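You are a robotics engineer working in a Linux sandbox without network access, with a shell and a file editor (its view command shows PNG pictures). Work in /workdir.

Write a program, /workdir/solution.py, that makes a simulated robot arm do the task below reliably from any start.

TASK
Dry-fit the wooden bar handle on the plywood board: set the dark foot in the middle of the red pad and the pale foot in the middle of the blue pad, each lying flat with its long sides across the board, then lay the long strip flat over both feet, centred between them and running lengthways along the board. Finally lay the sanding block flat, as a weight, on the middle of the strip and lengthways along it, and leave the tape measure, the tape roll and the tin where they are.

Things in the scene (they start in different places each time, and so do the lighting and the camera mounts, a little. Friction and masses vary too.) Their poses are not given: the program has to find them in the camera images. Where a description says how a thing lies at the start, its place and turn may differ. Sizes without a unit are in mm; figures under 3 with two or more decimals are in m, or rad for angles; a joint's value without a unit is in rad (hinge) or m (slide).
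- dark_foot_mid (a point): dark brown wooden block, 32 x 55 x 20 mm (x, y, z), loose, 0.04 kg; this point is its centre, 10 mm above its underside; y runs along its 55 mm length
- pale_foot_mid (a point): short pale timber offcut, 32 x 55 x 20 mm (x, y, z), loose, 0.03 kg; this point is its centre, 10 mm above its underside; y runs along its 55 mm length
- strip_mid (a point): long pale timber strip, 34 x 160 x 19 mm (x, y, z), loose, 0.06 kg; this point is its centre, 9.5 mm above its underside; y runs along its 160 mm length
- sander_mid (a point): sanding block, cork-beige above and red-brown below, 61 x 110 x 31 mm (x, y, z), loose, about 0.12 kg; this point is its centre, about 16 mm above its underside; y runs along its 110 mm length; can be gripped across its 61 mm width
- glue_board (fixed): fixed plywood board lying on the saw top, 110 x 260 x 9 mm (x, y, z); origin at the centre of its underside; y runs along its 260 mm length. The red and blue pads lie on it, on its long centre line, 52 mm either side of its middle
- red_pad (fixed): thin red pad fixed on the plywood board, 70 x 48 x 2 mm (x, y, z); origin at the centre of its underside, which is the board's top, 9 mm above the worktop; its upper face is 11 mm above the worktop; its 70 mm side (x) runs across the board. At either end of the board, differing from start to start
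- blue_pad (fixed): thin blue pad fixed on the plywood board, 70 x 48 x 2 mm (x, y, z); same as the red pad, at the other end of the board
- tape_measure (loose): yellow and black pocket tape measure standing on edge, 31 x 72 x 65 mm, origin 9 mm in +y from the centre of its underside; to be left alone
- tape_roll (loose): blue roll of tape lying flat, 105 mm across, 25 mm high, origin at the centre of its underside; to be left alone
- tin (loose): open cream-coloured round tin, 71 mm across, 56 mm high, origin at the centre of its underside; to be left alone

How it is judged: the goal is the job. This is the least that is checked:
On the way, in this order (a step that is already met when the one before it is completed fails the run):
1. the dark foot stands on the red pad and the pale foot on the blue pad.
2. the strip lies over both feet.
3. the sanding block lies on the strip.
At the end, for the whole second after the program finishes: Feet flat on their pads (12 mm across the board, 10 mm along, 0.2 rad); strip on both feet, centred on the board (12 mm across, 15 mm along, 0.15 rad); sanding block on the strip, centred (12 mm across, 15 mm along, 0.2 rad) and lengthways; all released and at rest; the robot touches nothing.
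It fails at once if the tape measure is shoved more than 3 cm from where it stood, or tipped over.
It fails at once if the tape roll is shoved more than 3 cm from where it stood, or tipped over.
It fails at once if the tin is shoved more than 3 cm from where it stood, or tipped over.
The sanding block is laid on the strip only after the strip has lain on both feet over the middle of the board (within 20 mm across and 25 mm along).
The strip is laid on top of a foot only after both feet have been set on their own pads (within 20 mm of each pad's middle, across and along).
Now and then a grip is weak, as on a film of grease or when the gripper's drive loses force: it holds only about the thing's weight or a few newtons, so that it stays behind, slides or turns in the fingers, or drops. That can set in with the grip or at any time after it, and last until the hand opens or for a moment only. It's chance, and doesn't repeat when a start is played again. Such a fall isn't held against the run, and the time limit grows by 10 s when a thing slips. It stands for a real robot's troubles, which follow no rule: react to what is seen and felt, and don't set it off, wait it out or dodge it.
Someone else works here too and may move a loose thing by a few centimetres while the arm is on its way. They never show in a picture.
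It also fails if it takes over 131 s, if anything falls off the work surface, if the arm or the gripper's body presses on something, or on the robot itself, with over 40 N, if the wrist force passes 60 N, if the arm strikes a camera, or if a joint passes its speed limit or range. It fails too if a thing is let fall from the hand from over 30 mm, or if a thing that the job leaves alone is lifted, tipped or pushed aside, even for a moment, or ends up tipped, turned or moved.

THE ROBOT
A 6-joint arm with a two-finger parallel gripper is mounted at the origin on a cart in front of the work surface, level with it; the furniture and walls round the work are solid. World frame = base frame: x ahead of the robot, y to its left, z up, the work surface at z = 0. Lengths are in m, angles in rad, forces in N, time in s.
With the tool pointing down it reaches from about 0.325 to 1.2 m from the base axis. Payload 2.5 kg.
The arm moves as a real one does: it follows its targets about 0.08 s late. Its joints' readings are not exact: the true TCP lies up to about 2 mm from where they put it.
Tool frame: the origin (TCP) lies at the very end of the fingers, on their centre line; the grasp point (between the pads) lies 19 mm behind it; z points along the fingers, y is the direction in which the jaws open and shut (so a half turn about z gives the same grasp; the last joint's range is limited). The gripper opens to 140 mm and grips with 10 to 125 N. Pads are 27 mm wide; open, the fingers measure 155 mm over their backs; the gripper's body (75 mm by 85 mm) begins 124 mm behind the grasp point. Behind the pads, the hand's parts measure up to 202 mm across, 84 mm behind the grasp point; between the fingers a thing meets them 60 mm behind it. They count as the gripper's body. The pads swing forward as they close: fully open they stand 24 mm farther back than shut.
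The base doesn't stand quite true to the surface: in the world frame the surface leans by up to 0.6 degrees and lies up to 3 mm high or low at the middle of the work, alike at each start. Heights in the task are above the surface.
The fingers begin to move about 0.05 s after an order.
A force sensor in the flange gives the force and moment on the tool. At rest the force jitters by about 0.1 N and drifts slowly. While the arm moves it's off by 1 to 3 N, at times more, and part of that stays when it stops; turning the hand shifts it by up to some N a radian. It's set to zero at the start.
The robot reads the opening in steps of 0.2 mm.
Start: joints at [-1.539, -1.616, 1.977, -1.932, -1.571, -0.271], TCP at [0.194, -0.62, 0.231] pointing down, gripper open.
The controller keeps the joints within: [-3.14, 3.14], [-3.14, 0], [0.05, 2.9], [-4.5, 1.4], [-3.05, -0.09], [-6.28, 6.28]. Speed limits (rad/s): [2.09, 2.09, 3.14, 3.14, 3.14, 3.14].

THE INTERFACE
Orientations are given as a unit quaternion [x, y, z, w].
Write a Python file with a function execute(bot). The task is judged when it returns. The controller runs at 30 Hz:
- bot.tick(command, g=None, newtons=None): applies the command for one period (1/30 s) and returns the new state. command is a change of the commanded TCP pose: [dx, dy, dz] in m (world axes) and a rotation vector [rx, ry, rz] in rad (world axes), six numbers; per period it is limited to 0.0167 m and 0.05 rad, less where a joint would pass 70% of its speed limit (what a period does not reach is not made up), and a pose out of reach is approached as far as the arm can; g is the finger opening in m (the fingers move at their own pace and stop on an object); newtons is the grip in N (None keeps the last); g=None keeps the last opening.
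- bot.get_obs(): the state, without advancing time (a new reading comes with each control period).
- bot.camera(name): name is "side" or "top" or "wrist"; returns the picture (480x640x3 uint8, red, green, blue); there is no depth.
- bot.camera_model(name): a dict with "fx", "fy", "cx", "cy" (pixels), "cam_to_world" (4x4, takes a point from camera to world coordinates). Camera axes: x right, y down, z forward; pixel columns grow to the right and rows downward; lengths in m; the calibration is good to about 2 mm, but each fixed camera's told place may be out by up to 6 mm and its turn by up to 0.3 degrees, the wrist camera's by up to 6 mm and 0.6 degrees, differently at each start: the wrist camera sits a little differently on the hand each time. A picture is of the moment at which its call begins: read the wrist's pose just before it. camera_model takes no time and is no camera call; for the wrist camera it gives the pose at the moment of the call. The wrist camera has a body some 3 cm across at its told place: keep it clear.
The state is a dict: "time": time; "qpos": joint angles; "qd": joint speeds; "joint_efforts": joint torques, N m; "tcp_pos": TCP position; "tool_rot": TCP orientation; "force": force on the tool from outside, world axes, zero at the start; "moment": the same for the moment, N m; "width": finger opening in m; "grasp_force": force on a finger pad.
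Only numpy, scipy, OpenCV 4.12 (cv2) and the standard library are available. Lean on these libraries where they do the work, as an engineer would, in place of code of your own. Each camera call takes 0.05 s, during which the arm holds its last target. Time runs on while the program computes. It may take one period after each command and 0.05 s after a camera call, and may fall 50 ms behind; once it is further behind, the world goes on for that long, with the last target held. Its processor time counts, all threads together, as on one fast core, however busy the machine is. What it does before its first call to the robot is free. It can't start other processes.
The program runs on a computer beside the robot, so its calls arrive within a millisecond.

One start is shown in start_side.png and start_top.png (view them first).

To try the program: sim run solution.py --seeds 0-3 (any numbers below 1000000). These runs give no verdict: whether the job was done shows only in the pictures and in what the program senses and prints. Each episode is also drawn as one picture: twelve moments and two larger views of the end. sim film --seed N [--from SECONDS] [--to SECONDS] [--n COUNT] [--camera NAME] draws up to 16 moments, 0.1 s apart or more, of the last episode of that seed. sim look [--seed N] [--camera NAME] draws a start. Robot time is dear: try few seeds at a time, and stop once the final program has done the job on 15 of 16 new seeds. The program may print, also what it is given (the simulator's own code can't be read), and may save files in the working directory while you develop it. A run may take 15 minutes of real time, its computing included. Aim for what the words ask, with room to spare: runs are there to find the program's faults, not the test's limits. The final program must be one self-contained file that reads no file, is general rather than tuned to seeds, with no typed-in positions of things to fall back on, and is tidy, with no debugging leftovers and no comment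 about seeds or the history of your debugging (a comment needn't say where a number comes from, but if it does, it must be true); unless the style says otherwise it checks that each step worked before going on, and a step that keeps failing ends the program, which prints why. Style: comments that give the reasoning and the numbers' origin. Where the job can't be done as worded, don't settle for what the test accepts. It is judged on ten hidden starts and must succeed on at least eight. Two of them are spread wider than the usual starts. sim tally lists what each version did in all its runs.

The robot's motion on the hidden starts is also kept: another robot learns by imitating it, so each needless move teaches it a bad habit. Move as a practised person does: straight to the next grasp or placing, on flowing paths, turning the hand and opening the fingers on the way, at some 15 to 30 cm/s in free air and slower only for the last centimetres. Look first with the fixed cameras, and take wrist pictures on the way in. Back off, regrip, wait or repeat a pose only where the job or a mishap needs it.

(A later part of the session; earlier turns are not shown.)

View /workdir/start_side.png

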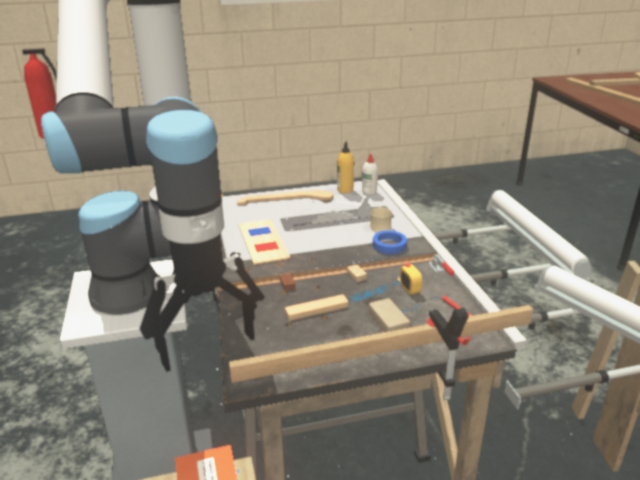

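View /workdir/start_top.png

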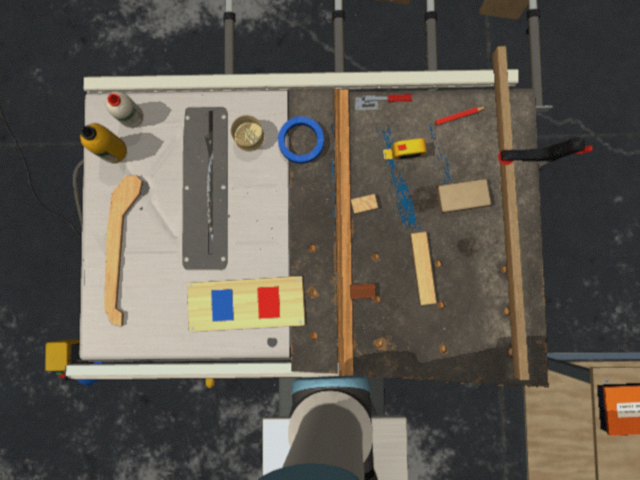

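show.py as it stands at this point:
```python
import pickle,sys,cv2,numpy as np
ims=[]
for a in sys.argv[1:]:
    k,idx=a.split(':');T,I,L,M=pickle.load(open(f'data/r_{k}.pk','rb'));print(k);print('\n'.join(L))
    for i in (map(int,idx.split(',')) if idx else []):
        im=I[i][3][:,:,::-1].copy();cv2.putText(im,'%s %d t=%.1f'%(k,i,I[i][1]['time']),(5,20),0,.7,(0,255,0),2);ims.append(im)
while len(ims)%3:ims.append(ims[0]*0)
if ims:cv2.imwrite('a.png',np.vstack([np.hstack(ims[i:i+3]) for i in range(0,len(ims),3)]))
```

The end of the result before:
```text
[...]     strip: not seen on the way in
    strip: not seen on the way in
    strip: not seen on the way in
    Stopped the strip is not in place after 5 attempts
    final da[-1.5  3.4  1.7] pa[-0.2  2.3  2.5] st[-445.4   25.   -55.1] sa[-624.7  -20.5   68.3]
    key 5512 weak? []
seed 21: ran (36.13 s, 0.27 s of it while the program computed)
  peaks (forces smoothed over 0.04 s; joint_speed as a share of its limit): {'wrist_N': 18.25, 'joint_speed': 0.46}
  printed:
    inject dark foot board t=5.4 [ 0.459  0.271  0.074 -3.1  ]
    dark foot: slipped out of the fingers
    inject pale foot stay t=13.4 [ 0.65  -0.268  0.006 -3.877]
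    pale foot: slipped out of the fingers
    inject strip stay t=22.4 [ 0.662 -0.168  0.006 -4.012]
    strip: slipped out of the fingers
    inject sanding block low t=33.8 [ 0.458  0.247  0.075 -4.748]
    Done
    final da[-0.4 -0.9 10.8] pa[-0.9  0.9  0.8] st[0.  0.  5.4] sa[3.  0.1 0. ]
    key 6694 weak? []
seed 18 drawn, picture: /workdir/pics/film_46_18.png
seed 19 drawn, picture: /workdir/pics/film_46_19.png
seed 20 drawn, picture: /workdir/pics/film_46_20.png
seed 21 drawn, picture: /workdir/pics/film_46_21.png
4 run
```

```bash
cd /workdir; cat > show2.py <<'E'
import pickle,sys,cv2,numpy as np
k,t0,t1,out=sys.argv[1],float(sys.argv[2]),float(sys.argv[3]),sys.argv[4]
T,I,L,M=pickle.load(open(f'data/r_{k}.pk','rb'));t=0
for l in L:
    if l[:5].strip():t=float(l[:5])
    if t0<=t<=t1:print(l)
ims=[]
for i,(n,o,m,im) in enumerate(I):
    if t0<=o['time']<=t1 and len(ims)<12:
        im=im[:,:,::-1].copy();cv2.putText(im,'%s %d t=%.1f z=%.3f'%(k,i,o['time'],o['tcp_pos'][2]),(5,20),0,.7,(0,255,0),2);ims.append(cv2.resize(im,(480,360),interpolation=cv2.INTER_AREA))
while len(ims)%4:ims.append(ims[0]*0)
cv2.imwrite(out,np.vstack([np.hstack(ims[i:i+4]) for i in range(0,len(ims),4)]))
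E
python3 show2.py 4785 15 24 a.png; echo; python3 show2.py 5234 22 33 b.png; echo; python3 show2.py 5512 18 46 c.png
```

View /workdir/a.png

View /workdir/b.png

View /workdir/c.png

```text
 16.5 pale foot     r 4 s0.84 [2.6 0.  0. ]
 16.5 pale foot     r 4 s0.83 [0. 0. 0.]
 16.5 pale foot     r 4 s1.39 [0. 0. 0.]
 16.5 pale foot     r 4 s1.39 [ 0.   0.  10.8]
 17.3 pale foot     r 3 s1.40 [ -0.4   0.4 -10.8]
 20.2 pale foot     r 4 s0.77 [0. 0. 0.]
 20.2 pale foot     r 4 s0.77 [0.  0.4 0. ]
 20.2 pale foot     r 4 s1.34 [0. 0. 0.]
 20.2 pale foot     r 4 s1.34 [0. 0. 0.]
 20.6 pale foot     r 3 s1.38 [0.4 0.  0. ]
 23.5 pale foot     r 4 s0.63 [ 0.   0.9 21.7]
 23.5 pale foot     r 4 s0.59 [  1.7   0.4 -10.8]
 23.5 pale foot     r 4 s1.30 [0. 0. 0.]
 23.5 pale foot     r 4 s1.30 [0. 0. 0.]
 23.9 pale foot     r 3 s1.30 [ 0.   0.  10.8]

 24.1 pale foot     r 3 s0.73 [-0.4  1.3 62.5]
 24.1 pale foot     r56 s0.75 [-8.   1.3 86.7]
 24.1 dark foot     r 3 s1.15 [ 1.7 -0.9 30. ]
 24.1 strip         r 4 s0.70 [ -0.4  -7.  -21.7]
 24.1 strip         r 4 s0.54 [  0.    2.9 -10.8]
 24.1 strip         r 4 s0.79 [ 0.  -0.4 -5.4]
 24.2 strip         r 4 s0.60 [ 0.4  3.6 -5.4]
 24.2 strip         r 4 s0.84 [ 0.   0.  -5.4]
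 24.2 strip         r 4 s0.55 [  0.    2.  -16.3]
 24.4 strip         r 3 s0.77 [-1.3  0.9 13.3]
 24.4 strip         r56 s0.74 [ -0.9   0.9 -19.2]
 24.4 strip         r20 s0.45 [ -2.6 -19.5 -33.7]
 24.8 strip         r 3 s0.76 [  1.3   1.3 -67.9]
 24.8 strip         r56 s0.73 [-43.    3.7  92.5]
 24.8 strip         r20 s0.65 [ -1.6 -18.3 -37.9]
 25.8 strip         r 3 s0.67 [ 1.3  0.9 37.9]
 25.8 strip         r56 s0.74 [-22.7   2.9  67.9]
 25.8 strip         r20 s0.60 [  0.  -21.3  83.7]
 26.5 pale foot     r 3 s0.76 [-2.6  0.4 -8.3]
 26.5 pale foot     r56 s0.60 [ 17.8   5.3 253.3]
 26.5 dark foot     r 3 s1.21 [-0.4  0.   0. ]
 26.5 strip         r 4 s0.71 [  1.1   4.9 -27.5]
 26.6 strip         r 4 s0.71 [-0.2 -2.   0. ]
 26.6 strip         r 4 s0.95 [0. 0. 0.]
 26.6 strip         r 4 s0.72 [  0.9   0.  -49.2]
 26.6 strip         r 4 s0.86 [ 0.   0.4 -5.4]
 26.6 strip         r 4 s0.85 [-0.3  7.5  0. ]
 26.7 strip         r 3 s0.95 [-0.4  0.   5.4]
 26.7 strip         r56 s0.95 [-0.4  0.   5.4]
 27.3 strip         r 3 s0.62 [  1.3   0.8 -73.3]
 27.3 strip         r56 s0.72 [-43.6   3.6  62.5]
 27.3 strip         r20 s0.52 [ -1.2 -15.5   6.7]
 27.7 strip         r 3 s0.83 [ 3.   2.1 35.4]
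 27.7 strip         r56 s0.80 [-0.4  2.3 92.5]
 27.7 strip         r20 s0.47 [ -2.   23.5 -89.2]
 29.8 strip         r 3 s0.46 [ -6.    5.2 -40.8]
 29.8 strip         r56 s0.68 [  30.2   -4.2 -198.3]
 29.8 strip         r20 s0.46 [ -5.4   8.5 -93.3]
 30.5 pale foot     r 3 s0.86 [ 0.8  0.4 19.2]
 30.5 pale foot     r56 s0.90 [-8.9  0.4 10.8]
 30.5 dark foot     r 3 s1.25 [-1.3  0.4  0. ]
 30.6 strip         r 4 s0.72 [  1.1   3.6 -21.7]
 30.6 strip         r 4 s0.74 [0.4 3.6 0. ]
 30.7 strip         r 4 s0.85 [0. 0. 0.]
 30.7 strip         r 4 s0.74 [ 0.  -7.   5.4]
 30.7 strip         r 4 s0.63 [ -1.6  -2.2 -16.3]
 30.7 strip         r 4 s0.74 [-0.4 -4.4 -5.4]
 31.2 strip         r 3 s0.84 [ 0.4  0.4 43.3]
 31.2 strip         r56 s0.84 [ 0.4  0.4 40.8]
 31.2 strip         r20 s0.52 [  0.9 -17.8   6.7]
 31.4 strip         r 3 s0.60 [0.9 3.9 8.3]
 31.4 strip         r56 s0.70 [-36.4   3.1  92.5]
 31.4 strip         r20 s0.48 [ 0.9 -3.5  6.7]
 31.8 strip         r 3 s0.83 [-1.7  1.7 24.6]
 31.8 strip         r56 s0.77 [-3.6  2.  81.7]
 31.8 strip         r20 s0.53 [ -6.7  19.5 -83.7]

 19.4 dark foot     r 3 s1.25 [-2.1  1.3 10.8]
 19.4 pale foot     r 4 s0.81 [-0.4  0.9 43.3]
 19.4 pale foot     r 4 s0.87 [0. 0. 0.]
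 19.5 pale foot     r 4 s0.64 [ 1.3 -0.9 10.8]
 19.5 pale foot     r 4 s0.65 [-0.9  3.6 32.5]
 19.5 pale foot     r 4 s0.86 [  0.    0.  -21.7]
 19.5 pale foot     r 4 s0.86 [  2.4   0.  -81.7]
 19.5 pale foot     r 4 s0.66 [ 0.  0. -5.]
 19.5 pale foot     r 4 s0.74 [0. 0. 0.]
 19.6 pale foot     r 4 s0.73 [ 2.   0.9 38.3]
 21.1 pale foot     r 3 s0.66 [ -3.9   5.6 -30. ]
 21.1 pale foot     r56 s0.73 [17.3 12.4 10.8]
 21.4 pale foot     r 3 s0.78 [  0.4   0.4 -10.8]
 21.4 pale foot     r56 s0.92 [ 11.6   4.  -10.8]
 21.7 pale foot     r 3 s0.72 [ 0.   0.  10.8]
 21.7 pale foot     r56 s0.76 [-22.4  -7.1  10.8]
 23.6 pale foot     r 3 s0.77 [  0.4   0.  -10.8]
 23.6 pale foot     r56 s0.77 [  0.4   0.  -10.8]
 24.4 dark foot     r 3 s1.31 [  3.   -2.6 -19.2]
 24.4 pale foot     r 4 s0.65 [ 0.   0.4 32.5]
 24.4 pale foot     r 4 s0.73 [0. 0. 0.]
 24.5 pale foot     r 4 s0.70 [-0.9 -0.4 21.7]
 24.5 pale foot     r 4 s0.67 [  0.4   0.  -10.8]
 24.5 pale foot     r 4 s0.68 [  0.    0.  -10.8]
 24.5 pale foot     r 4 s0.59 [ -0.7   0.  -70.8]
 24.5 pale foot     r 4 s0.70 [  0.    0.  -32.5]
 24.5 pale foot     r 4 s0.70 [0. 0. 0.]
 24.5 pale foot     r 4 s0.89 [ -0.4   0.  -21.7]
 25.4 pale foot     r 3 s0.54 [   2.6   -0.4 -105.8]
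 25.4 pale foot     r56 s0.81 [ -27.6   -7.  -322.5]
 28.7 pale foot     r 4 s1.01 [ -1.6  -0.4 -10.8]
 28.7 pale foot     r 4 s1.01 [0.4 0.  0. ]
 28.7 pale foot     r 4 s0.72 [ 4.9  0.  86.7]
 28.7 pale foot     r 4 s0.76 [0. 0. 0.]
 28.8 pale foot     r 4 s0.70 [0. 0. 0.]
 28.8 pale foot     r 4 s0.69 [  0.   -0.4 -70.8]
 29.1 pale foot     r 3 s0.99 [-0.4 -0.4  8.3]
 29.1 pale foot     r56 s0.99 [-0.4 -0.4 10.8]
 29.5 pale foot     r 3 s0.99 [-0.4  0.4  8.3]
 29.5 pale foot     r56 s0.99 [-0.4  0.4 10.8]
 32.2 board         r16 s0.79 [  4.1   1.5 -13.3]
 32.2 pale foot     r 3 s1.24 [  1.3   0.4 -10.8]
 33.9 strip         r 3 s1.27 [-5.2  2.1 -5.4]
 33.9 sanding block r35 s0.58 [  0.4  -8.6 -58.8]
 36.8 strip         r 3 s0.00 None
 36.8 strip         r56 s0.52 [  7.  -16.  -67.9]
 37.3 strip         r 3 s0.00 None
 37.3 strip         r56 s0.28 [  50.5  -24.  -198.3]
 41.6 strip         r 4 s1.26 [0. 0. 0.]
 41.6 strip         r 4 s1.26 [0. 0. 0.]
 41.7 strip         r 4 s1.26 [ 0.  -0.7  0. ]
 44.5 strip         r 3 s0.45 [  3.    2.6 -62.5]
 44.5 strip         r56 s0.56 [  4.2  -5.3 -97.9]
 44.5 sanding block r35 s0.58 [ -6.5  -2.2 -23.6]
```

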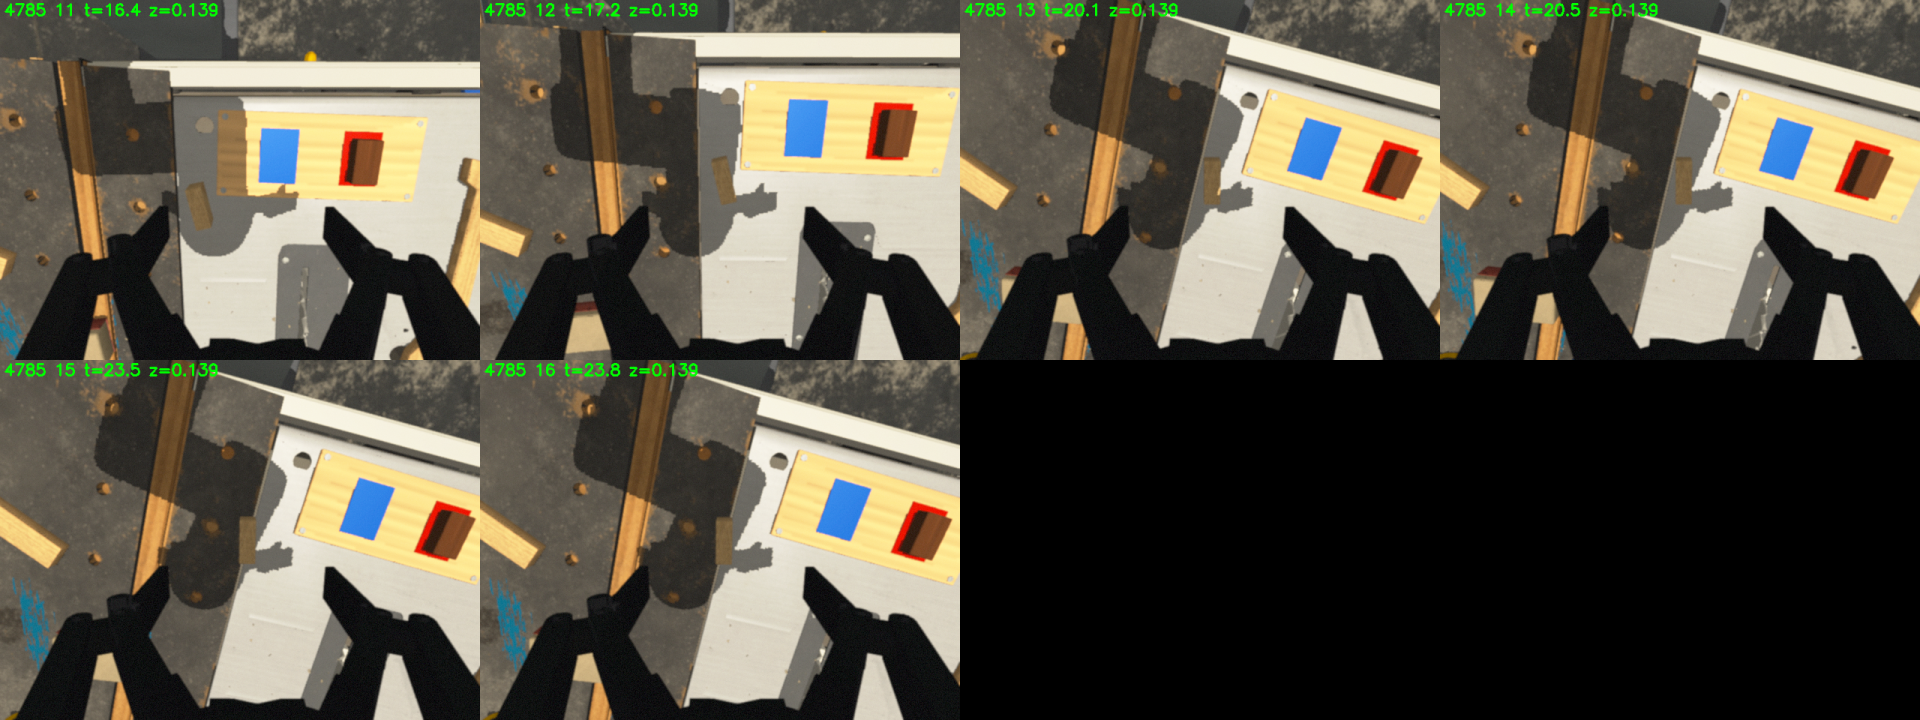

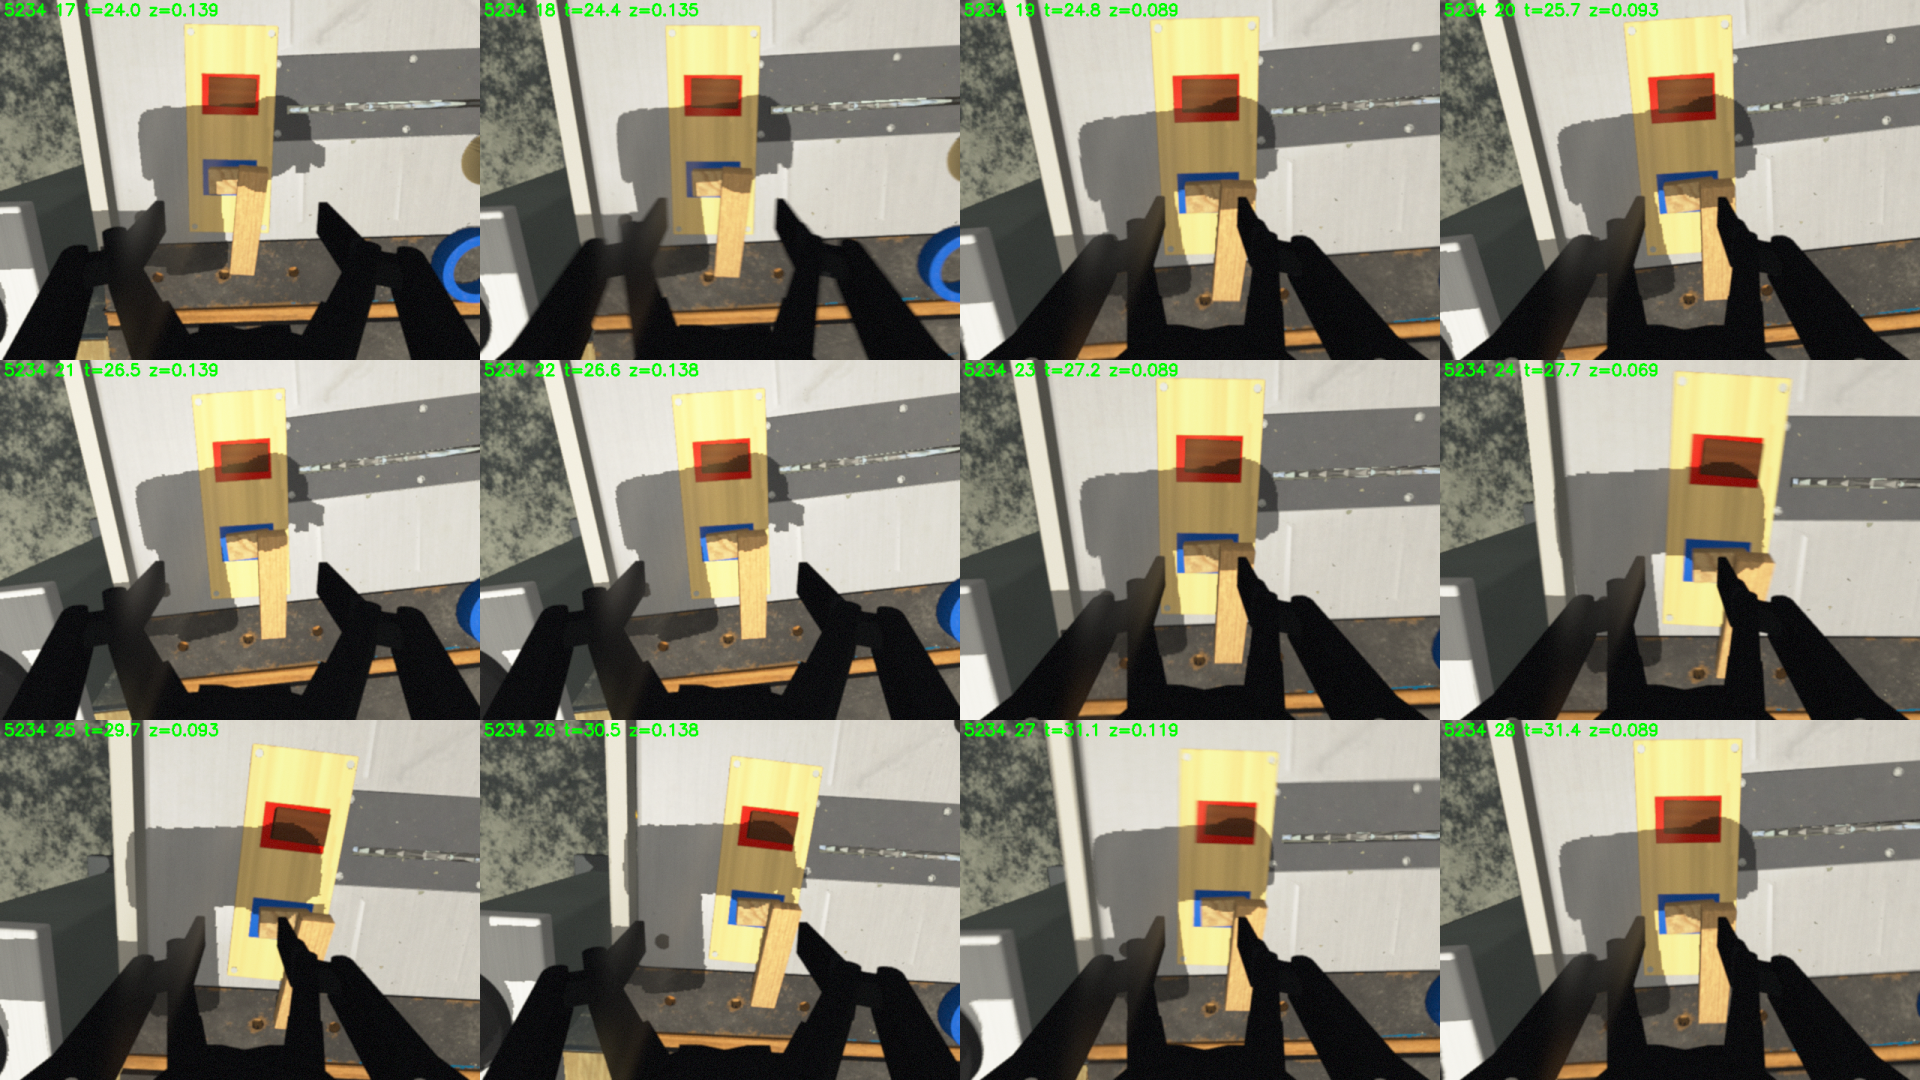

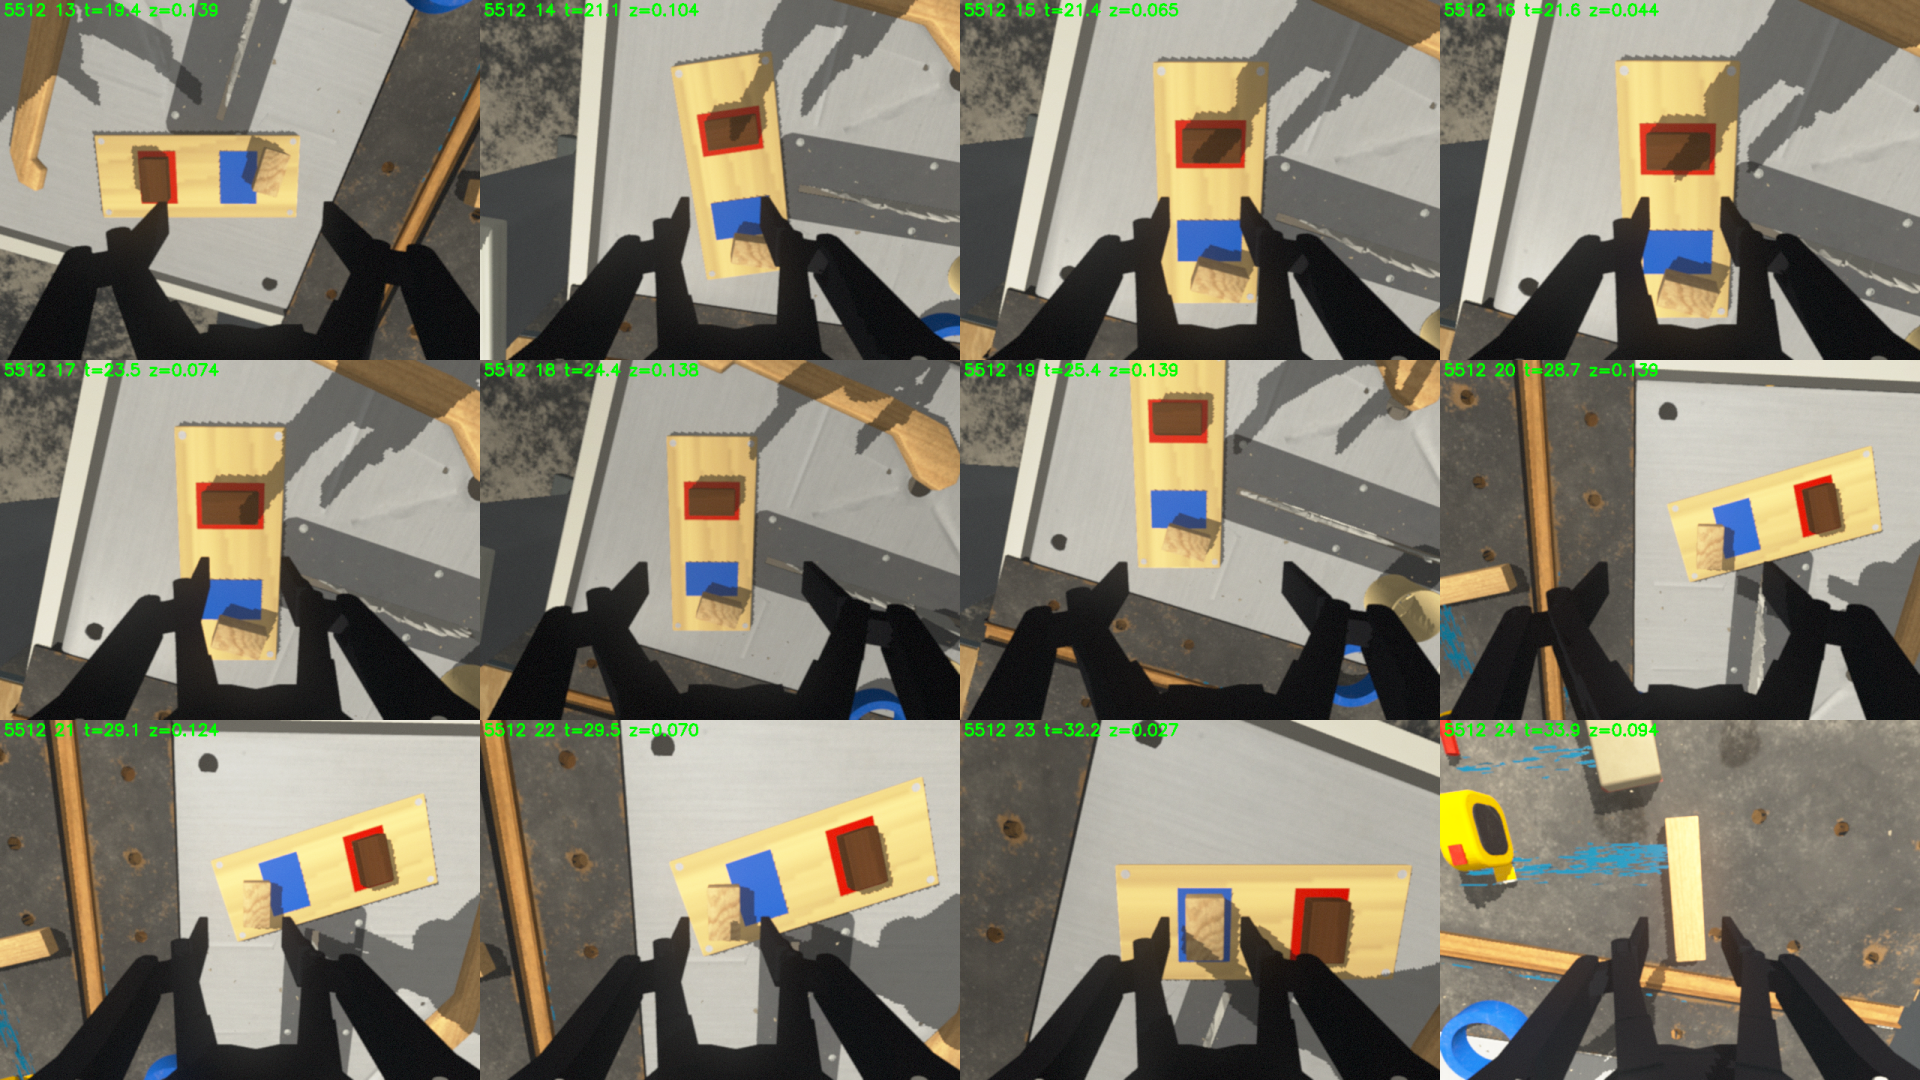

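```bash
cd /workdir; python3 show2.py 5512 33 50 c.png >/dev/null; python3 -c "
import pickle,numpy as np,solution as S
T,I,L,M=pickle.load(open('data/r_5512.pk','rb'))
for n,o,m,im in I[24:28]:
  print(o['time'],o['qpos'][5],im[230,320],im[200,320],im[300,320],np.median(S.log_colour(im),(0,1)))
import glob
for f in glob.glob('data/r_*'):
  T=pickle.load(open(f,'rb'))[0];print(f,T[:,-1].min().round(1),T[:,-1].max().round(1),end=';')
"
```

View /workdir/c.png

```text
33.85 -5.431042172751758 [255 244 174] [254 240 164] [254 235 159] [4.8660808  0.04683113 0.09059715]
36.7333 -6.282169909979775 [187 187 176] [193 191 182] [201 201 190] [4.7677994  0.01951265 0.05460405]
37.25 -6.282183124040581 [201 197 189] [193 191 182] [142 119  79] [4.7789173  0.0193243  0.05487633]
38.1333 -6.282159747248433 [183 183 171] [185 183 173] [233 200 129] [4.7323375  0.02051353 0.05715847]
data/r_4712.pk -0.3 3.5;data/r_4785.pk -0.3 3.6;data/r_5657.pk -1.7 0.3;data/r_6483.pk -3.9 0.9;data/r_5578.pk -0.3 4.2;data/r_5234.pk -0.3 4.9;data/r_5551.pk -0.3 4.6;data/r_6384.pk -1.5 2.7;data/r_3470.pk -0.3 4.7;data/r_4686.pk -2.5 0.0;data/r_4125.pk -0.3 3.7;data/r_5512.pk -6.3 0.2;data/r_4323.pk -0.7 2.7;data/r_6694.pk -0.3 4.9;data/r_4495.pk -1.1 1.5;data/r_6582.pk -0.3 3.9;
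```

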